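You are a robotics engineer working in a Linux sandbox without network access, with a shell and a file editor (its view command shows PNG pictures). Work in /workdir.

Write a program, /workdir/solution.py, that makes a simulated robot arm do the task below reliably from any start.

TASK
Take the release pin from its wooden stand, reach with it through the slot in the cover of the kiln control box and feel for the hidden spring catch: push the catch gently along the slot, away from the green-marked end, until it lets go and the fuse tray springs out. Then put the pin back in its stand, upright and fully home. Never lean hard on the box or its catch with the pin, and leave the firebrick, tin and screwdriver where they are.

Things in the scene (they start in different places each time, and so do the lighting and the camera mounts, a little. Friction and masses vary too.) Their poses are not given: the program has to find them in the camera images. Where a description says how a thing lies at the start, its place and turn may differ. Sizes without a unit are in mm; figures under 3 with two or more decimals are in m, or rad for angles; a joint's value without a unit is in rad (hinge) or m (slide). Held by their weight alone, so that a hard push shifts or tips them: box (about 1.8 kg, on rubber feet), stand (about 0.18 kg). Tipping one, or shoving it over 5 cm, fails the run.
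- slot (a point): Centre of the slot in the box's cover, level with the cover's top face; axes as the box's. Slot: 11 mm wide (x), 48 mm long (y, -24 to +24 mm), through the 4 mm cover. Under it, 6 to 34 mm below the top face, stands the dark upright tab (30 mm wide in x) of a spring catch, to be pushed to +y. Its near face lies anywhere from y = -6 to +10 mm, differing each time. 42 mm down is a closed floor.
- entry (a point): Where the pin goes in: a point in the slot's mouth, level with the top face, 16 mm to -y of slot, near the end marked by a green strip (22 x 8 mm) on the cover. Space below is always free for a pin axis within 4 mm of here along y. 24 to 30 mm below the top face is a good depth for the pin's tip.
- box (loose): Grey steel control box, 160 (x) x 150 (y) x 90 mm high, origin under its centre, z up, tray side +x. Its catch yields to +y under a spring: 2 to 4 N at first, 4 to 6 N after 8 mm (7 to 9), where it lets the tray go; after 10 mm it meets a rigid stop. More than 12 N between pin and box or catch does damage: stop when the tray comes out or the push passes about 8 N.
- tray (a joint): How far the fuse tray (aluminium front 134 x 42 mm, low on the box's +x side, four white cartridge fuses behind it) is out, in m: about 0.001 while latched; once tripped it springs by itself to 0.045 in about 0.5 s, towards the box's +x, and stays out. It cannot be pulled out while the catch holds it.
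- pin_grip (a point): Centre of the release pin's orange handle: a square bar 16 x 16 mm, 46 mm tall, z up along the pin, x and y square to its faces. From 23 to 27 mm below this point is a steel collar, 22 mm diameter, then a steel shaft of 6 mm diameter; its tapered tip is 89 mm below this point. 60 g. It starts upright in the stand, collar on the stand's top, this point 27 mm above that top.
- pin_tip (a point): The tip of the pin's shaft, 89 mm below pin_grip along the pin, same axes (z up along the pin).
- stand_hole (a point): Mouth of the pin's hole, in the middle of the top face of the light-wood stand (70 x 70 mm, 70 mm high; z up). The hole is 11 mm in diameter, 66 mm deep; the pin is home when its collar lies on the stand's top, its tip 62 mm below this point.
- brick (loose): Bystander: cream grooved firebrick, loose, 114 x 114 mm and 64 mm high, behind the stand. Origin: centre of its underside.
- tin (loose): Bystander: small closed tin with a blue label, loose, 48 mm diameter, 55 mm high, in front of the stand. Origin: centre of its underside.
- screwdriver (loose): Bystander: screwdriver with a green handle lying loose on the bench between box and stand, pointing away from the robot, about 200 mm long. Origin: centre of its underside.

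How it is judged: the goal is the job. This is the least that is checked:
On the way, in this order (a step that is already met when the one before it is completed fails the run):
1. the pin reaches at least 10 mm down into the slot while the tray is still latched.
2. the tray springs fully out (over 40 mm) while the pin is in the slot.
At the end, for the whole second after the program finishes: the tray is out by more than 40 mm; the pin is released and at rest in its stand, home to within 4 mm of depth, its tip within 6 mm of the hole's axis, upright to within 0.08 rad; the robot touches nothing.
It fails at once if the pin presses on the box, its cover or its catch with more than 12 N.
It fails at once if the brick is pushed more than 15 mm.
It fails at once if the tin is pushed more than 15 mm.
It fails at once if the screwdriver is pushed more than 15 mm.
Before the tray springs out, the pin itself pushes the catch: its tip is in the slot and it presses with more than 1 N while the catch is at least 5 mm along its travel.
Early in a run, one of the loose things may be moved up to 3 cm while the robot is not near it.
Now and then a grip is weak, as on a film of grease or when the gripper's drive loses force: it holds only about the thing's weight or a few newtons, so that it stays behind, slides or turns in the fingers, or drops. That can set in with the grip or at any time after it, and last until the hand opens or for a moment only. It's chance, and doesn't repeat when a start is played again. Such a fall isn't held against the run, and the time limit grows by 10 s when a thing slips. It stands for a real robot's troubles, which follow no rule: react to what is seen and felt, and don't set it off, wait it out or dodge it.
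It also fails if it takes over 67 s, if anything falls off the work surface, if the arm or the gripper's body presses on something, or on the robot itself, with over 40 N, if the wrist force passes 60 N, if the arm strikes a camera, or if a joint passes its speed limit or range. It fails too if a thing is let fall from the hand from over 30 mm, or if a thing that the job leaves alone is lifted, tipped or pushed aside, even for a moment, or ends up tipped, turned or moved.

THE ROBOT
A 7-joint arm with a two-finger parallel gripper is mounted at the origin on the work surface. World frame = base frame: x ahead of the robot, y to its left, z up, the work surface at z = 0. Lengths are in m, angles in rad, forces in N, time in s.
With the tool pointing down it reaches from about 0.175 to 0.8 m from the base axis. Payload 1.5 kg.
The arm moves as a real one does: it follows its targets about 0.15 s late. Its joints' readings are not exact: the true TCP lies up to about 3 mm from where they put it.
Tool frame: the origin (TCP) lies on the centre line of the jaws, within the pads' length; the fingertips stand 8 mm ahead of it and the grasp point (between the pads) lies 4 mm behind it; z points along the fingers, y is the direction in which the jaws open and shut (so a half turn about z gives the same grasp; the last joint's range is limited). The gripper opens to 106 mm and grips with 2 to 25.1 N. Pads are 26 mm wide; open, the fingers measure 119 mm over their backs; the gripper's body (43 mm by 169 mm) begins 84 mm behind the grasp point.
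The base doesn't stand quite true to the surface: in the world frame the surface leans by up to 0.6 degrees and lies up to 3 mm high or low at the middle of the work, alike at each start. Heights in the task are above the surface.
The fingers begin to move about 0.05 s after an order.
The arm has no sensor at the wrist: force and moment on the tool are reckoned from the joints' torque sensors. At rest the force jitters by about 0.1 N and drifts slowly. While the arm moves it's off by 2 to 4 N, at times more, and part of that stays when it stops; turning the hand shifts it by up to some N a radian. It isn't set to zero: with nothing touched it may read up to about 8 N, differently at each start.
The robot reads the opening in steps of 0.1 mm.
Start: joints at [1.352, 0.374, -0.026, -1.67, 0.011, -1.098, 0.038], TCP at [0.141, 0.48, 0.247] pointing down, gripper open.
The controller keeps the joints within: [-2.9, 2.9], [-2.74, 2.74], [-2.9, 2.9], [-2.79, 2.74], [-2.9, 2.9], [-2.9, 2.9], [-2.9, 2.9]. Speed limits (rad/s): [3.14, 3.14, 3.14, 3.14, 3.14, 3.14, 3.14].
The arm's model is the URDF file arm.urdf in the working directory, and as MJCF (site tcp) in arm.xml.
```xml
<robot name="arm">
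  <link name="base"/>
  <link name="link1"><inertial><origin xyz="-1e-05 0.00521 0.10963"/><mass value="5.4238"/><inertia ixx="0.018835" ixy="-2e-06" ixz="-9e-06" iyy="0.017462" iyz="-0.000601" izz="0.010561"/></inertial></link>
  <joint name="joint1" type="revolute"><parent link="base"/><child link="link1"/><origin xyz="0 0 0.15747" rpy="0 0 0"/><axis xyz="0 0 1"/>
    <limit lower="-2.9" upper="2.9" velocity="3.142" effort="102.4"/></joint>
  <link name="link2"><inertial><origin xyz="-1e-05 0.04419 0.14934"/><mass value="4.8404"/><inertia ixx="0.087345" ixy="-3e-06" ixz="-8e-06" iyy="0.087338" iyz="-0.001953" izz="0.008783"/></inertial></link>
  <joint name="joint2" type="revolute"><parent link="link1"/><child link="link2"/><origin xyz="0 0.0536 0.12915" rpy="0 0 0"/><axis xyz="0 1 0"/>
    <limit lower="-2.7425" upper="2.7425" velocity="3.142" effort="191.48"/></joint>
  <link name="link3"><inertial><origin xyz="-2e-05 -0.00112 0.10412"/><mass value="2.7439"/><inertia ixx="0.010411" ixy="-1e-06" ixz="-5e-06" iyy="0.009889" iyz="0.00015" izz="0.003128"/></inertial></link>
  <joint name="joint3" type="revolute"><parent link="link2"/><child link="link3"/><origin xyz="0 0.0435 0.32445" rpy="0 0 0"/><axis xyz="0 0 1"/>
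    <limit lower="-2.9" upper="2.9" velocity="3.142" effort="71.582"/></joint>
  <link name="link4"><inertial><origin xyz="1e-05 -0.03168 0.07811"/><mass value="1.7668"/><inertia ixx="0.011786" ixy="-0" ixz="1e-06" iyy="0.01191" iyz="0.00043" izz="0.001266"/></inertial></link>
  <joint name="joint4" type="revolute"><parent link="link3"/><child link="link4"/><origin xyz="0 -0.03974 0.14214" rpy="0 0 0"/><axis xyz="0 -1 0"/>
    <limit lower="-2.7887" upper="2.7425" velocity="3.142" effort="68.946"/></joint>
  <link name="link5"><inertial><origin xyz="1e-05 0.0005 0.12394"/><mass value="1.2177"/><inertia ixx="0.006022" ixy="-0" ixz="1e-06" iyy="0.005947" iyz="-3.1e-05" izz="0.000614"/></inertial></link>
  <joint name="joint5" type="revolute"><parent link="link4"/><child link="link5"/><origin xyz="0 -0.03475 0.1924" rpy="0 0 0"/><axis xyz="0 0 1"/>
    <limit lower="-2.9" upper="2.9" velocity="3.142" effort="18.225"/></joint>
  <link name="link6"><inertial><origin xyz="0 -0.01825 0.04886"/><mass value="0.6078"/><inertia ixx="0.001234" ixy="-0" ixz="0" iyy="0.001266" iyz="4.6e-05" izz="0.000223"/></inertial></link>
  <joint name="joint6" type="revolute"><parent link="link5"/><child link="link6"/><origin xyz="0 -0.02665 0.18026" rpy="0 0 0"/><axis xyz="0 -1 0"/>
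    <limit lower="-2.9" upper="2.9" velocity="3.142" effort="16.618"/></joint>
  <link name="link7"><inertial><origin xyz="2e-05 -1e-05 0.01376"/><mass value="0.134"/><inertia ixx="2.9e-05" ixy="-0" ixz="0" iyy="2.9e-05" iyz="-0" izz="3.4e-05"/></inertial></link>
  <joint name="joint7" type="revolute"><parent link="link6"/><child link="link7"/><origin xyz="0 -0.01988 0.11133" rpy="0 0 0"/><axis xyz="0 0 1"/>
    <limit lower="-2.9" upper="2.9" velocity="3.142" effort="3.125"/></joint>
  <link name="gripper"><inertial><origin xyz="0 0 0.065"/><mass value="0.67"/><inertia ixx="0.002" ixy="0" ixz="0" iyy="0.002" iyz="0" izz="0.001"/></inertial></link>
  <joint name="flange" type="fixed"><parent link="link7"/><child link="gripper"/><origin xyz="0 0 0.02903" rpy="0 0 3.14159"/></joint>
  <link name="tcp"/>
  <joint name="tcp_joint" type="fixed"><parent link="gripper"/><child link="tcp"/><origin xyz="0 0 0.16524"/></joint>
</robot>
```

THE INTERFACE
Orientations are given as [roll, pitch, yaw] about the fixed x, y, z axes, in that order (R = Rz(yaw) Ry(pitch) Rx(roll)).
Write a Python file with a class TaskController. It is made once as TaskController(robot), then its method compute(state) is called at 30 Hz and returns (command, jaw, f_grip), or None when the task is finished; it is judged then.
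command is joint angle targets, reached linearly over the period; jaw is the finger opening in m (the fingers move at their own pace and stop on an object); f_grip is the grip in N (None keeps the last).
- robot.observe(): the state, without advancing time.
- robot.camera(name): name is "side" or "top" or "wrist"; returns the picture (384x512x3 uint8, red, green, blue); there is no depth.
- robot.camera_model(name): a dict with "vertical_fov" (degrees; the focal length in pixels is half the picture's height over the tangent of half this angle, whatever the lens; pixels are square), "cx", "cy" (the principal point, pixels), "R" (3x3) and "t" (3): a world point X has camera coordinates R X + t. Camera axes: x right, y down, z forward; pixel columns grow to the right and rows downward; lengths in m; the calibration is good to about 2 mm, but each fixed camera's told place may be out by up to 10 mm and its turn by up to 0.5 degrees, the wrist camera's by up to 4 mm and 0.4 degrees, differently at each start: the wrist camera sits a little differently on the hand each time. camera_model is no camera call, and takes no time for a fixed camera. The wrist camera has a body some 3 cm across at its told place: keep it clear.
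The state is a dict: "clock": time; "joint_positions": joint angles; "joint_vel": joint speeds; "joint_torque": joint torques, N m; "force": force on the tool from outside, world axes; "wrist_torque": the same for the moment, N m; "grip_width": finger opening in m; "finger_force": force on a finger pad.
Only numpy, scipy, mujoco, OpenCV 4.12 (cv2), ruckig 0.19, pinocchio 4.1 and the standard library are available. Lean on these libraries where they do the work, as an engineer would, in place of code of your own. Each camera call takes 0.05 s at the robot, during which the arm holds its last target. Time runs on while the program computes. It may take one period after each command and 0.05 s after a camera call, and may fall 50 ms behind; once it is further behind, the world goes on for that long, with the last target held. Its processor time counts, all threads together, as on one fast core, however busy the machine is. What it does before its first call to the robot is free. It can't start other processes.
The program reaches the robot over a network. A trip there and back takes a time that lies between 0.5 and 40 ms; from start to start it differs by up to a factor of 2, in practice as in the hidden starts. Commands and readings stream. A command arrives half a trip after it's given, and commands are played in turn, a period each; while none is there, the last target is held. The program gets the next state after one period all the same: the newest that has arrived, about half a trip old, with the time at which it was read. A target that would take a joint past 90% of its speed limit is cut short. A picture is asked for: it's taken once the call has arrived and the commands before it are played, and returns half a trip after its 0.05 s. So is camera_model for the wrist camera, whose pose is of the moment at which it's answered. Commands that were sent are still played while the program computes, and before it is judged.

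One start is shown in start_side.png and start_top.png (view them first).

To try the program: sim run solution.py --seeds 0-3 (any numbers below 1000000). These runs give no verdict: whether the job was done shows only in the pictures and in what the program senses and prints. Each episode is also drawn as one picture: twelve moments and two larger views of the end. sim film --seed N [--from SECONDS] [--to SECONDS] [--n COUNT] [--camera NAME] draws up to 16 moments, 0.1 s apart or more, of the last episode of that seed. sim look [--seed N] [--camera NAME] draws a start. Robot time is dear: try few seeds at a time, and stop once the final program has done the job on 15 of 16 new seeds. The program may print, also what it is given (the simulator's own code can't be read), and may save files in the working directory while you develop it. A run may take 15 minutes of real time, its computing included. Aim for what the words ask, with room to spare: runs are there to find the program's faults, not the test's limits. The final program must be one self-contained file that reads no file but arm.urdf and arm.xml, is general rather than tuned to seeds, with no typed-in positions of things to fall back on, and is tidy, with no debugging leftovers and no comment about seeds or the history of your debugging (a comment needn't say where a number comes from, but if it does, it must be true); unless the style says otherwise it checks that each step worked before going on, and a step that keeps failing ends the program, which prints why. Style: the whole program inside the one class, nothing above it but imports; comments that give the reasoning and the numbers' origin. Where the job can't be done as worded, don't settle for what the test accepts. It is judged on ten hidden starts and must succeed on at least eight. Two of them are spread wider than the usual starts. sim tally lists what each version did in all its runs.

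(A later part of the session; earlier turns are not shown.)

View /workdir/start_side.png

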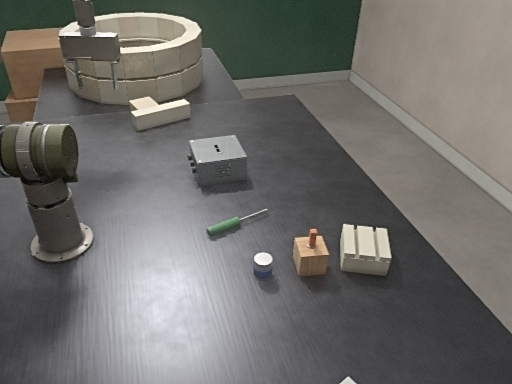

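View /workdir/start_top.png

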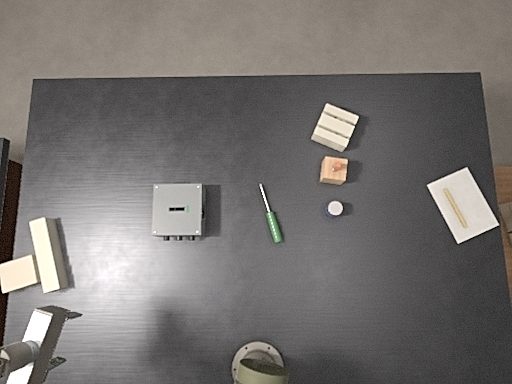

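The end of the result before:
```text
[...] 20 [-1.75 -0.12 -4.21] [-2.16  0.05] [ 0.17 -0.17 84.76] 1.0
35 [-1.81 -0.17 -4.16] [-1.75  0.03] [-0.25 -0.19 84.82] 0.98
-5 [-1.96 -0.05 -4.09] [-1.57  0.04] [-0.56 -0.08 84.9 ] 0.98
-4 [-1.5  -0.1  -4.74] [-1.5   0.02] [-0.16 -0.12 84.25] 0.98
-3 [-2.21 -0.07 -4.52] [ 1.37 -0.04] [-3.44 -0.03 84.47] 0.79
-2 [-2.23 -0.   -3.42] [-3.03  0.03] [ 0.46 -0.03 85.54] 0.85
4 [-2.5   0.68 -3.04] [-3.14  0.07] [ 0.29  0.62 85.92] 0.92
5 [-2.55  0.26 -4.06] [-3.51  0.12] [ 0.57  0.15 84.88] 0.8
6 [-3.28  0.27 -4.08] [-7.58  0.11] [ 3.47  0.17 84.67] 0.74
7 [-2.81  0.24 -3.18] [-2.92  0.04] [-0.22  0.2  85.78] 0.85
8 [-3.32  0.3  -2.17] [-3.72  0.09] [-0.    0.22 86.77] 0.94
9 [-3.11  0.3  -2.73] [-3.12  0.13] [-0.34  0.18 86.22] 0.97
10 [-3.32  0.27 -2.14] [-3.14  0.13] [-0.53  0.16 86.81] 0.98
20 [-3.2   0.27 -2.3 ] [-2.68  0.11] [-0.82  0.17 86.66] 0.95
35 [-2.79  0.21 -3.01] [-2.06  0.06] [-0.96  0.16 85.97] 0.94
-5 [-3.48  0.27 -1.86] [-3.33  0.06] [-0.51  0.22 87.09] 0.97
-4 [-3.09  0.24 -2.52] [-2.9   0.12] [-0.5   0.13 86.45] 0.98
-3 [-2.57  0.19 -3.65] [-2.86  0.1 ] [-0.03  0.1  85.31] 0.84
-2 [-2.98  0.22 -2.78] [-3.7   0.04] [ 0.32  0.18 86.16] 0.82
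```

```bash
cd /workdir; cat > dev/z.py <<'E'
import pickle,sys,numpy as np,cv2
np.set_printoptions(precision=2,suppress=True,linewidth=180)
rows=[]
for id in ('46411','35679'):
    log,shots,keep,cams=pickle.load(open('dev/log_%s.pkl'%id,'rb'))
    a=[cv2.resize(shots[i]['img'][185:310,220:284,::-1],None,fx=4,fy=4,interpolation=cv2.INTER_NEAREST) for i in (5,6,7,8,9,-3,-2)]
    rows.append(np.hstack(a))
    i=rows[-1].astype(float); o=np.minimum(i[...,2]-2*i[...,1]+i[...,0],i[...,2]-i[...,1])
    rows.append(np.uint8(np.repeat(np.clip(80+3*o,0,255)[...,None],3,2)))
    for t0,t1 in ((19.5,22.5),):
        g=lambda t,k:np.mean([l[0][k] for l in log if t<l[0]['clock']<t+.5],0)
        print(*[g(t1,k)-g(t0,k) for k in ('force','wrist_torque','joint_torque')])
cv2.imwrite('m.png',np.vstack(rows))
E
python dev/z.py
```

View /workdir/m.png

```text
[ 1.63 -3.37  1.59] [-0.86 -0.35 -0.01] [ 1.74  1.65  3.53 -1.67  1.59 -0.76 -0.02]
[-0.19 -2.96  1.54] [-0.92 -0.03  0.03] [ 1.77  1.13  3.12 -0.6   1.61 -0.18  0.05]
```

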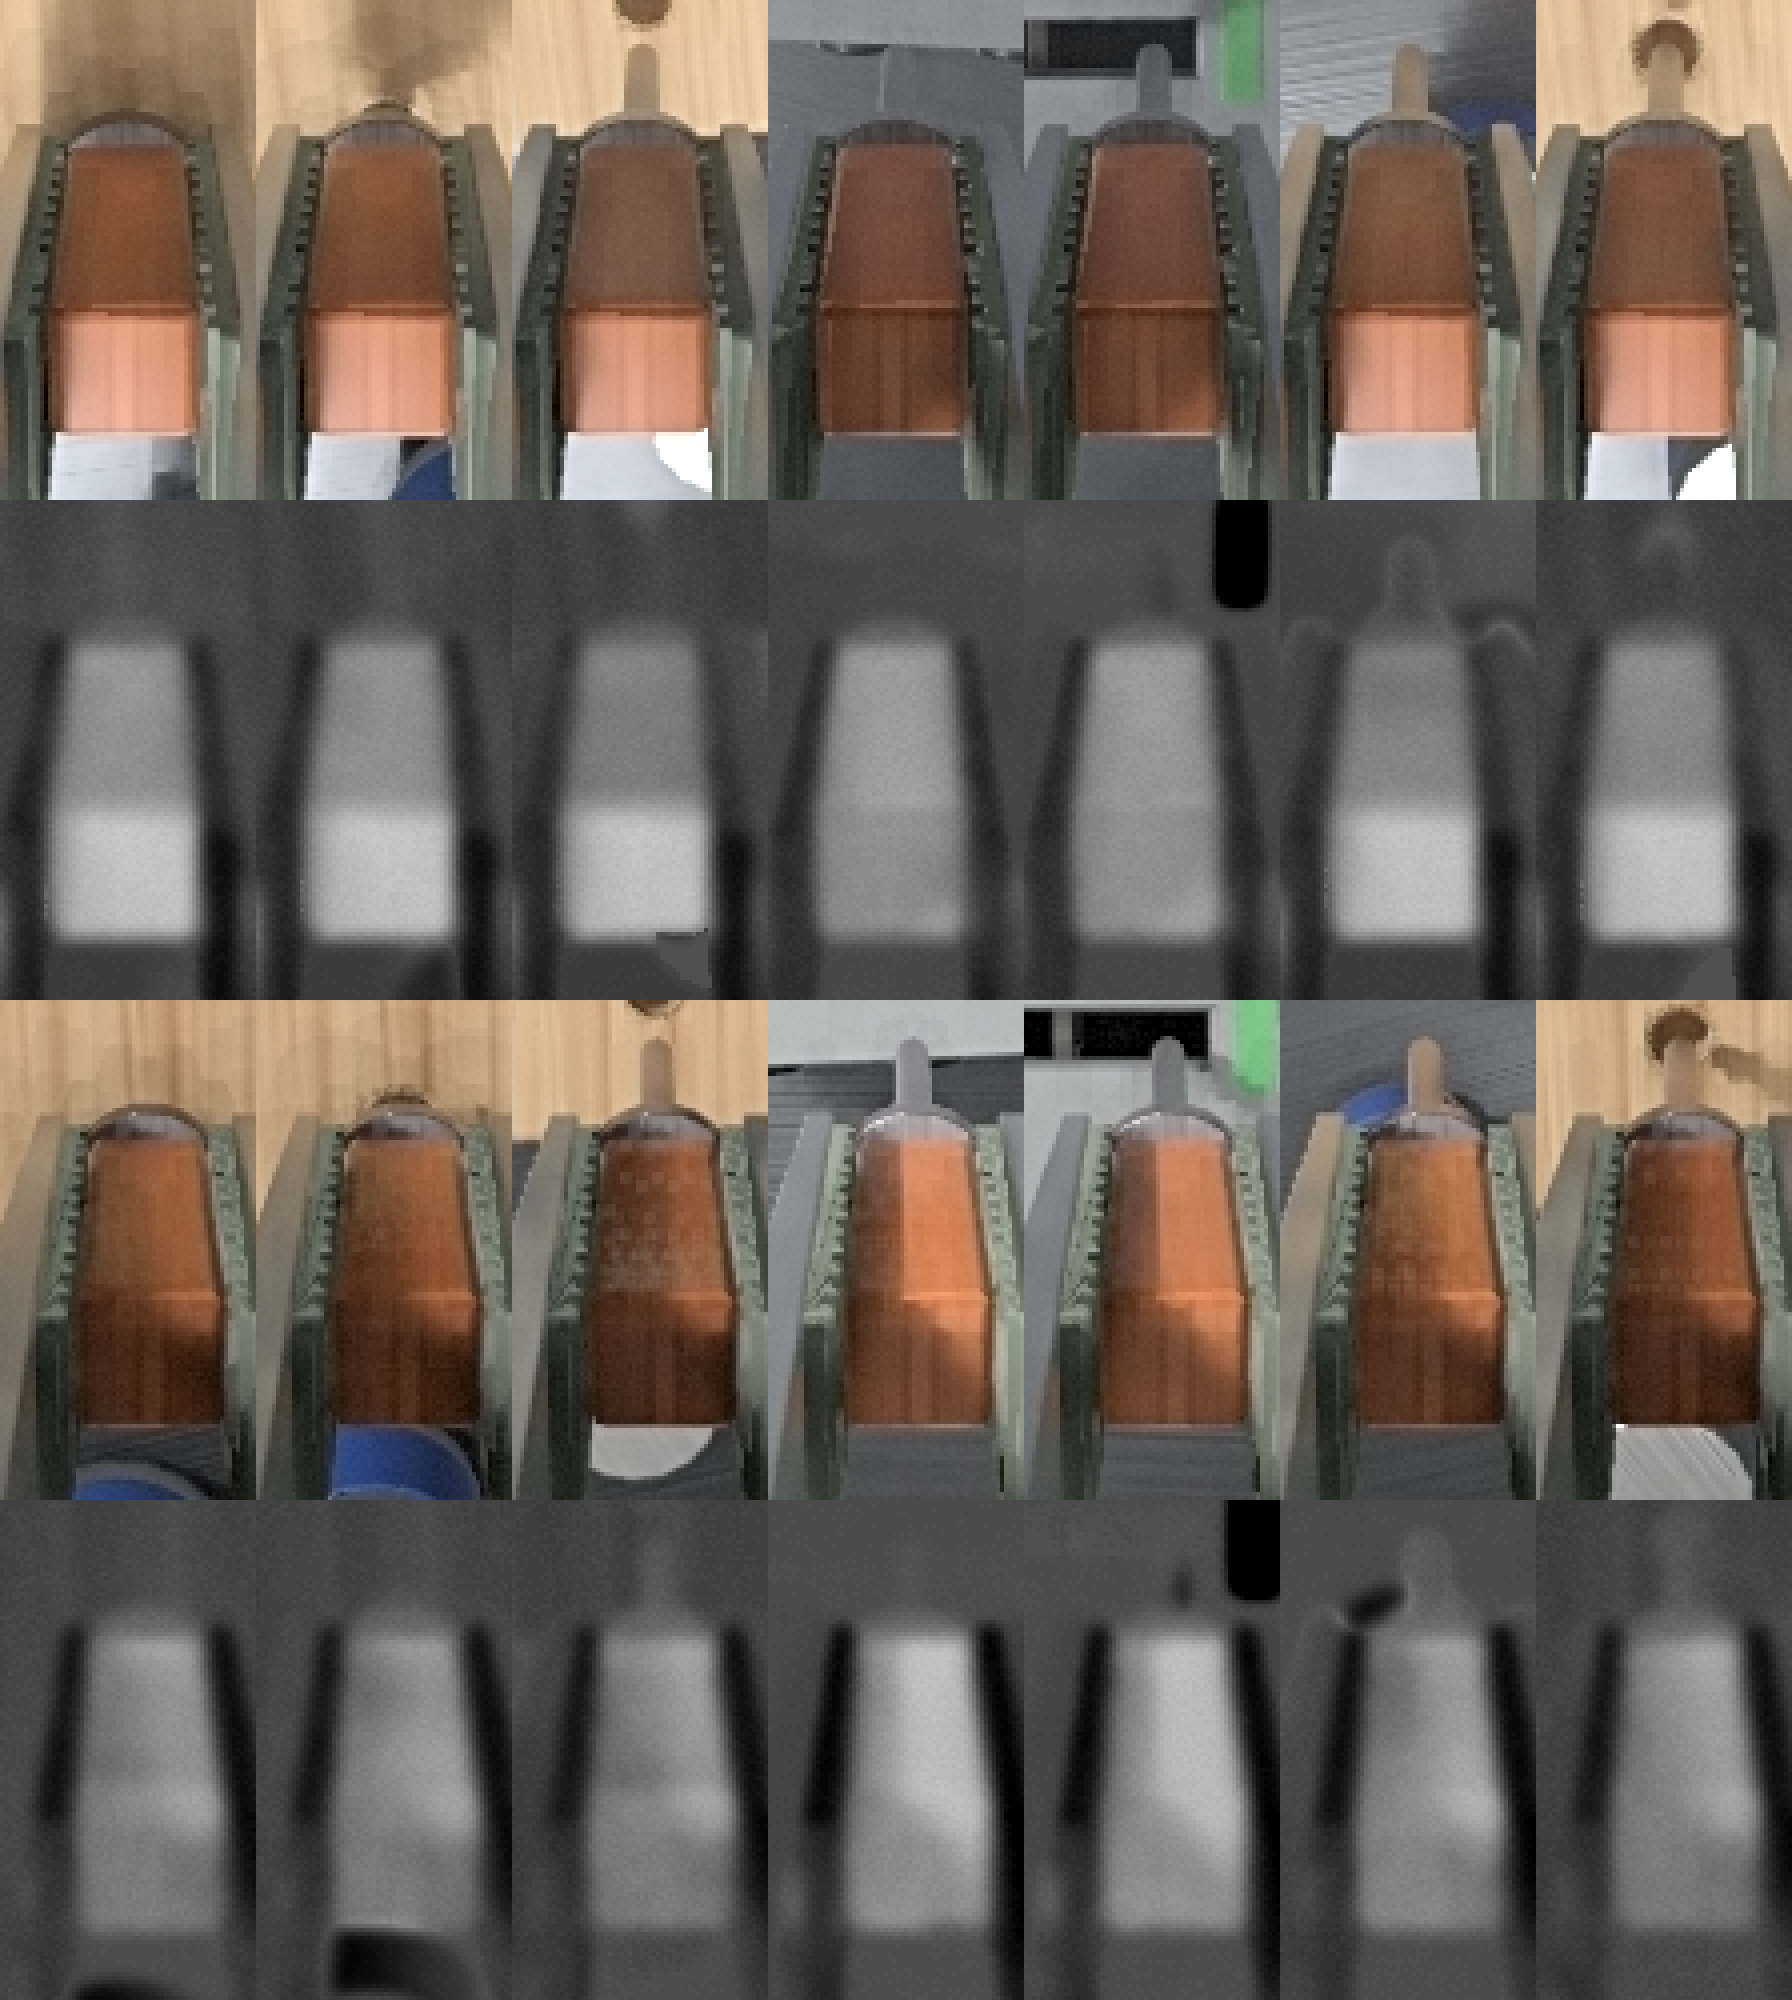

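```bash
cd /workdir; cat > dev/s.py <<'E'
import pickle,sys,numpy as np,cv2,io,contextlib
sys.path.insert(0,'dev'); from nom import TaskController as C
np.set_printoptions(precision=2,suppress=True,linewidth=180)
def quiet(f,*a,**k):
    with contextlib.redirect_stdout(io.StringIO()): return f(*a,**k)
sets=[]
def mk(c,s):
    im=s['img'].astype(np.float32); v=dict(image=im,tool=c.fk(s['st']['joint_positions']),K=c.K)
    v[c.ORANGE]=cv2.GaussianBlur(np.maximum(np.minimum(im[...,0]-2*im[...,1]+im[...,2],im[...,0]-im[...,1]),0),(0,0),.7); return v
S=(0.01, 0.01, 0.004, 0.006, 0.006, 0.2)
ims=[]
for id,st,bx in (('46411',(.6734,.2238,.072,-.06),(.5842,-.1362,.0926,.268)),('35679',(.5595,.1539,.0723,-.237),(.5693,-.0965,.0936,.051))):
    log,shots,keep,cams=pickle.load(open('dev/log_%s.pkl'%id,'rb'))
    class R: observe=lambda:log[0][0]
    c=C(R); c.__dict__.update(keep)
    V=[mk(c,s) for s in shots[1:]]
    stand,_=quiet(c.fit,V[:3],c.stand_shape,c.frame(st[:3],(0,0,st[3])),S)
    sets.append((c,V[:3],V[3:9],stand))
    box=c.frame(bx[:3],(0,0,bx[3]))
    ims.append(np.hstack([c.rectify(V[i],box@c.frame((.115,0,-.06)),(.05,.09),.0005)[...,::-1] for i in (12,-7,-6,-5,-4)]))
cv2.imwrite('m.png',np.uint8(np.vstack(ims)))
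for w,b in ((16,1),(16,2),(15.6,1),(15.4,1),(15.6,1.5),(15.2,.5)):
    print(w,b)
    for c,V,H,stand in sets:
        sh=[(c.cuboid((0,0,0),(w*1e-3,w*1e-3,.046),b*1e-3),c.ORANGE)]
        pin0=stand@c.frame((0,0,.027))
        pin,s=quiet(c.fit,V,sh,pin0,(.003,.003,.01,.1,.1,.3)); D=np.linalg.inv(pin0)@pin
        print('   multi',D[:3,3]*1e3,D[:2,2]*100,s)
        true=np.linalg.inv(H[1]['tool'])@pin0
        for v in H:
            v=dict(v,tool=np.eye(4))
            p,s=quiet(c.fit,[v],sh,c.frame((0,0,-.009),(np.pi,0,0)),(.003,.001,.01,.003,.2,.003))
            print('      ',(p[:3,3]-true[:3,3])*1e3,p[0,2]*100,(c.apply(p,[0,0,-.089])-c.apply(true,[0,0,-.089]))*1e3,round(s,2))
E
python dev/s.py | cut -c1-110
```

View /workdir/m.png

```text
16 1
   multi [-0.28  0.14 -2.34] [-0.18 -0.81] 0.9375
       [-2.92  0.27  5.99] -4.238439089720648 [0.54 0.21 5.91] 0.95
       [-4.91  0.02  9.45] -6.489205374113024 [ 0.56 -0.09  9.26] 0.98
       [-4.94  0.05  9.84] -7.434898744719465 [ 1.38 -0.07  9.59] 1.0
       [-5.13  0.02  9.17] -2.6768339096100555 [-3.06 -0.07  9.14] 0.79
       [-4.64 -0.13  9.11] -6.173259770061438 [ 0.55 -0.26  8.94] 0.97
       [-4.49 -0.11  8.97] -6.864448585765624 [ 1.31 -0.28  8.76] 1.0
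   multi [ 0.04  0.72 -2.46] [ 0.94 -3.13] 0.898989898989899
       [-2.05  0.46  5.79] -3.075201109372093 [0.23 0.57 5.75] 0.94
       [-6.87  0.2  13.53] -11.150579715514706 [ 2.61  0.35 12.98] 0.76
       [-6.87  0.11 14.19] -10.220111170578623 [ 1.78  0.25 13.73] 0.77
       [-6.27  0.04 13.21] -9.141279569103483 [ 1.42  0.18 12.84] 0.6
       [-6.17  0.18 12.78] -8.910039697094042 [ 1.31  0.33 12.43] 0.75
       [-6.31  0.19 12.93] -8.884905162804152 [ 1.15  0.34 12.57] 0.82
16 2
   multi [-0.15  0.1  -1.41] [-0.79 -0.63] 0.9759036144578314
       [-2.29  0.28  4.32] -5.822440803909969 [2.59 0.22 4.17] 0.98
       [-4.17  0.03  7.9 ] -9.667564147119371 [ 4.13 -0.07  7.48] 0.96
       [-4.09  0.03  7.92] -9.84137031758525 [ 4.36 -0.08  7.49] 1.0
       [-4.98  0.03  8.04] -2.8318072687608558 [-2.77 -0.05  8.  ] 0.82
       [-3.68 -0.1   7.13] -7.934056333263426 [ 3.07 -0.24  6.85] 0.96
       [-3.69 -0.08  7.12] -8.80213941357286 [ 3.83 -0.23  6.78] 1.0
   multi [ 0.48  0.66 -1.35] [-0.93 -3.09] 0.872093023255814
       [-1.53  0.42  4.46] -5.225894746863841 [2.67 0.52 4.34] 0.96
       [-5.91  0.2  11.5 ] -13.062156713115625 [ 5.27  0.36 10.74] 0.73
       [-5.94  0.11 12.16] -12.579177766031268 [ 4.8   0.24 11.45] 0.73
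       [-5.85  0.03 11.91] -11.60772430579829 [ 4.03  0.17 11.31] 0.62
       [-5.75  0.21 11.71] -11.83358662155867 [ 4.33  0.39 11.08] 0.8
       [-6.13  0.26 12.19] -11.990444780323656 [ 4.1   0.44 11.55] 0.91
15.6 1
   multi [-0.15  0.16 -1.55] [-0.28 -0.96] 0.9894736842105263
       [-1.42  0.31  3.18] -2.9922635930499717 [0.94 0.22 3.14] 0.98
       [-3.4   0.07  6.63] -5.228945228385745 [ 0.95 -0.02  6.51] 0.98
       [-3.24  0.07  6.68] -5.8881538131959275 [ 1.7  -0.03  6.52] 1.0
       [-3.68  0.08  6.31] -1.0521519514447795 [-3.05 -0.    6.31] 0.8
       [-2.96 -0.07  6.  ] -4.697409334382707 [ 0.92 -0.21  5.9 ] 0.97
       [-2.84 -0.06  5.9 ] -5.387474871338947 [ 1.65 -0.22  5.77] 1.0
   multi [ 0.25  0.58 -1.9 ] [ 0.18 -2.88] 0.8541666666666666
       [-0.53  0.41  2.95] -1.9151862951178842 [0.72 0.5  2.93] 0.94
       [-5.49  0.16 11.  ] -9.950779853974154 [ 2.91  0.32 10.56] 0.79
       [-5.16  0.07 11.05] -8.71086153414549 [ 2.14  0.2  10.71] 0.78
       [-5.09  0.   10.89] -7.9020073290222 [ 1.49  0.13 10.61] 0.63
       [-4.75  0.15 10.09] -7.619584602527691 [1.59 0.3  9.83] 0.78
       [-4.86  0.15 10.2 ] -7.624461922528799 [1.48 0.3  9.94] 0.85
15.4 1
   multi [-0.06  0.12 -1.08] [-0.33 -0.81] 1.0
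       [-0.58  0.32  1.59] -2.2190422551931923 [1.09 0.25 1.57] 0.95
       [-2.58  0.08  5.22] -4.97152141484258 [ 1.54 -0.01  5.11] 0.98
       [-2.43  0.11  5.2 ] -5.177441767153935 [1.87 0.02 5.08] 1.0
       [-2.79  0.09  4.76] -0.682663016290219 [-2.49  0.    4.75] 0.82
       [-2.11 -0.06  4.55] -4.024881109488788 [ 1.16 -0.2   4.48] 0.97
       [-2.21 -0.07  4.74] -4.978683459164413 [ 1.91 -0.22  4.63] 1.0
   multi [ 0.39  0.5  -1.49] [-0.39 -2.63] 0.8229166666666666
       [0.12 0.37 1.71] -1.4853322075325377 [0.99 0.46 1.7 ] 0.9
       [-4.75  0.14  9.64] -9.564492416601688 [3.31 0.29 9.23] 0.82
       [-4.43  0.06  9.66] -8.103092592504316 [2.34 0.2  9.36] 0.78
       [-4.4 -0.   9.6] -7.473825339391606 [1.8  0.12 9.36] 0.67
       [-4.05  0.15  8.8 ] -7.13037291683581 [1.85 0.3  8.58] 0.8
       [-4.14  0.15  8.85] -7.035022402773622 [1.68 0.3  8.63] 0.87
15.6 1.5
   multi [-0.05  0.11 -0.98] [-0.68 -0.73] 1.0
       [-1.14  0.3   2.35] -3.6262181866276153 [1.79 0.23 2.29] 1.0
       [-2.95  0.07  5.84] -7.068506018971055 [ 3.04 -0.03  5.62] 0.98
       [-2.88  0.07  5.89] -7.01507485783919 [ 3.06 -0.03  5.68] 1.0
       [-3.38  0.06  5.69] -2.3634902385029957 [-1.58 -0.01  5.66] 0.79
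       [-2.52 -0.07  5.22] -5.4143720237116275 [ 2.   -0.21  5.09] 0.98
       [-2.56 -0.07  5.2 ] -6.096892595634448 [ 2.56 -0.24  5.04] 0.98
   multi [ 0.44  0.51 -1.45] [-0.85 -2.63] 0.8314606741573034
       [-0.3   0.4   2.34] -2.956239036034194 [1.88 0.49 2.3 ] 0.97
       [-4.88  0.18  9.76] -10.793619725934672 [4.28 0.35 9.24] 0.8
       [-4.91  0.07 10.39] -10.125729547056066 [3.65 0.2  9.93] 0.75
       [-4.62 -0.01  9.84] -8.904006190330717 [2.86 0.12 9.48] 0.69
       [-4.45  0.15  9.38] -9.01276165458828 [3.13 0.3  9.02] 0.83
       [-4.62  0.16  9.59] -8.985966298537312 [2.93 0.32 9.23] 0.86
15.2 0.5
   multi [-0.08  0.01 -1.31] [-0.22 -0.03] 0.9587628865979382
       [-0.22  0.33  0.95] -0.31186253144000275 [-0.24  0.27  0.95] 0.98
       [-2.14  0.12  4.51] -3.077291383446029 [0.29 0.02 4.47] 0.98
       [-1.91  0.12  4.33] -3.2677280156735535 [0.69 0.03 4.29] 1.0
       [-2.03  0.12  4.02] -0.6904460861793335 [-1.72  0.05  4.01] 0.77
       [-1.58 -0.03  3.76] -2.2368953636185442 [ 0.1  -0.16  3.74] 0.97
       [-1.71 -0.01  3.96] -3.174737528505918 [ 0.81 -0.19  3.92] 0.98
   multi [ 0.28  0.47 -1.83] [-0.09 -2.23] 0.83
       [0.73 0.35 0.74] 0.24573824030059813 [0.06 0.43 0.74] 0.94
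       [-4.33  0.12  9.08] -7.4550782494376 [1.86 0.28 8.83] 0.75
       [-4.45  0.06  9.84] -6.756626887346857 [1.12 0.2  9.63] 0.77
       [-3.94 -0.03  8.83] -5.500618957092463 [0.51 0.1  8.69] 0.62
       [-3.5   0.11  7.99] -5.296311410190932 [0.76 0.24 7.86] 0.84
       [-3.58  0.11  7.94] -5.185016555778534 [0.58 0.25 7.82] 0.86
```

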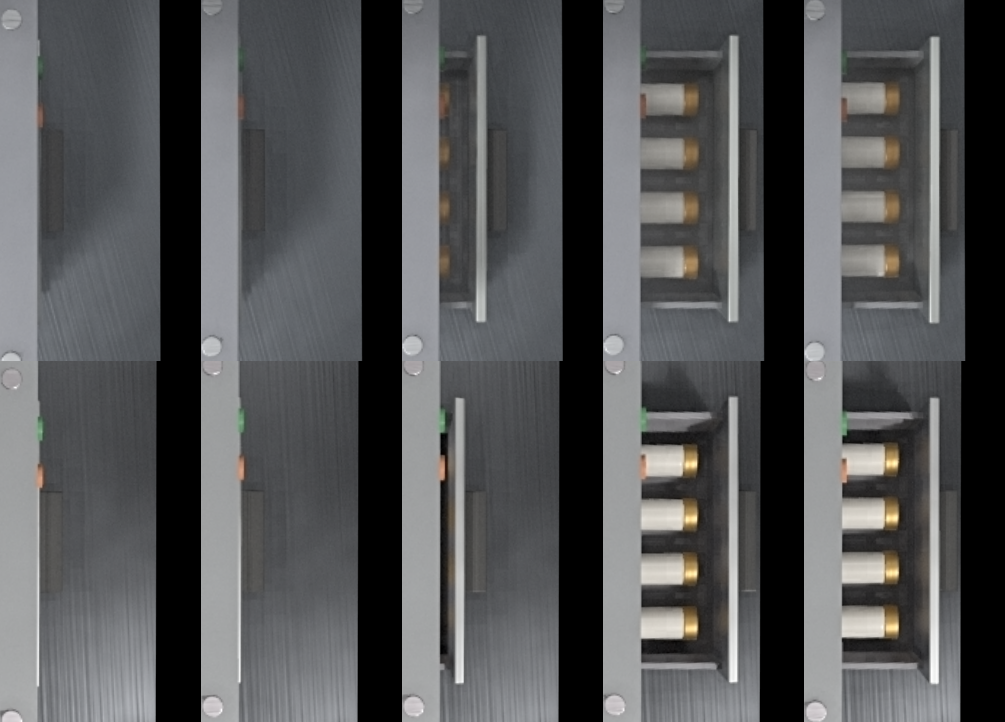

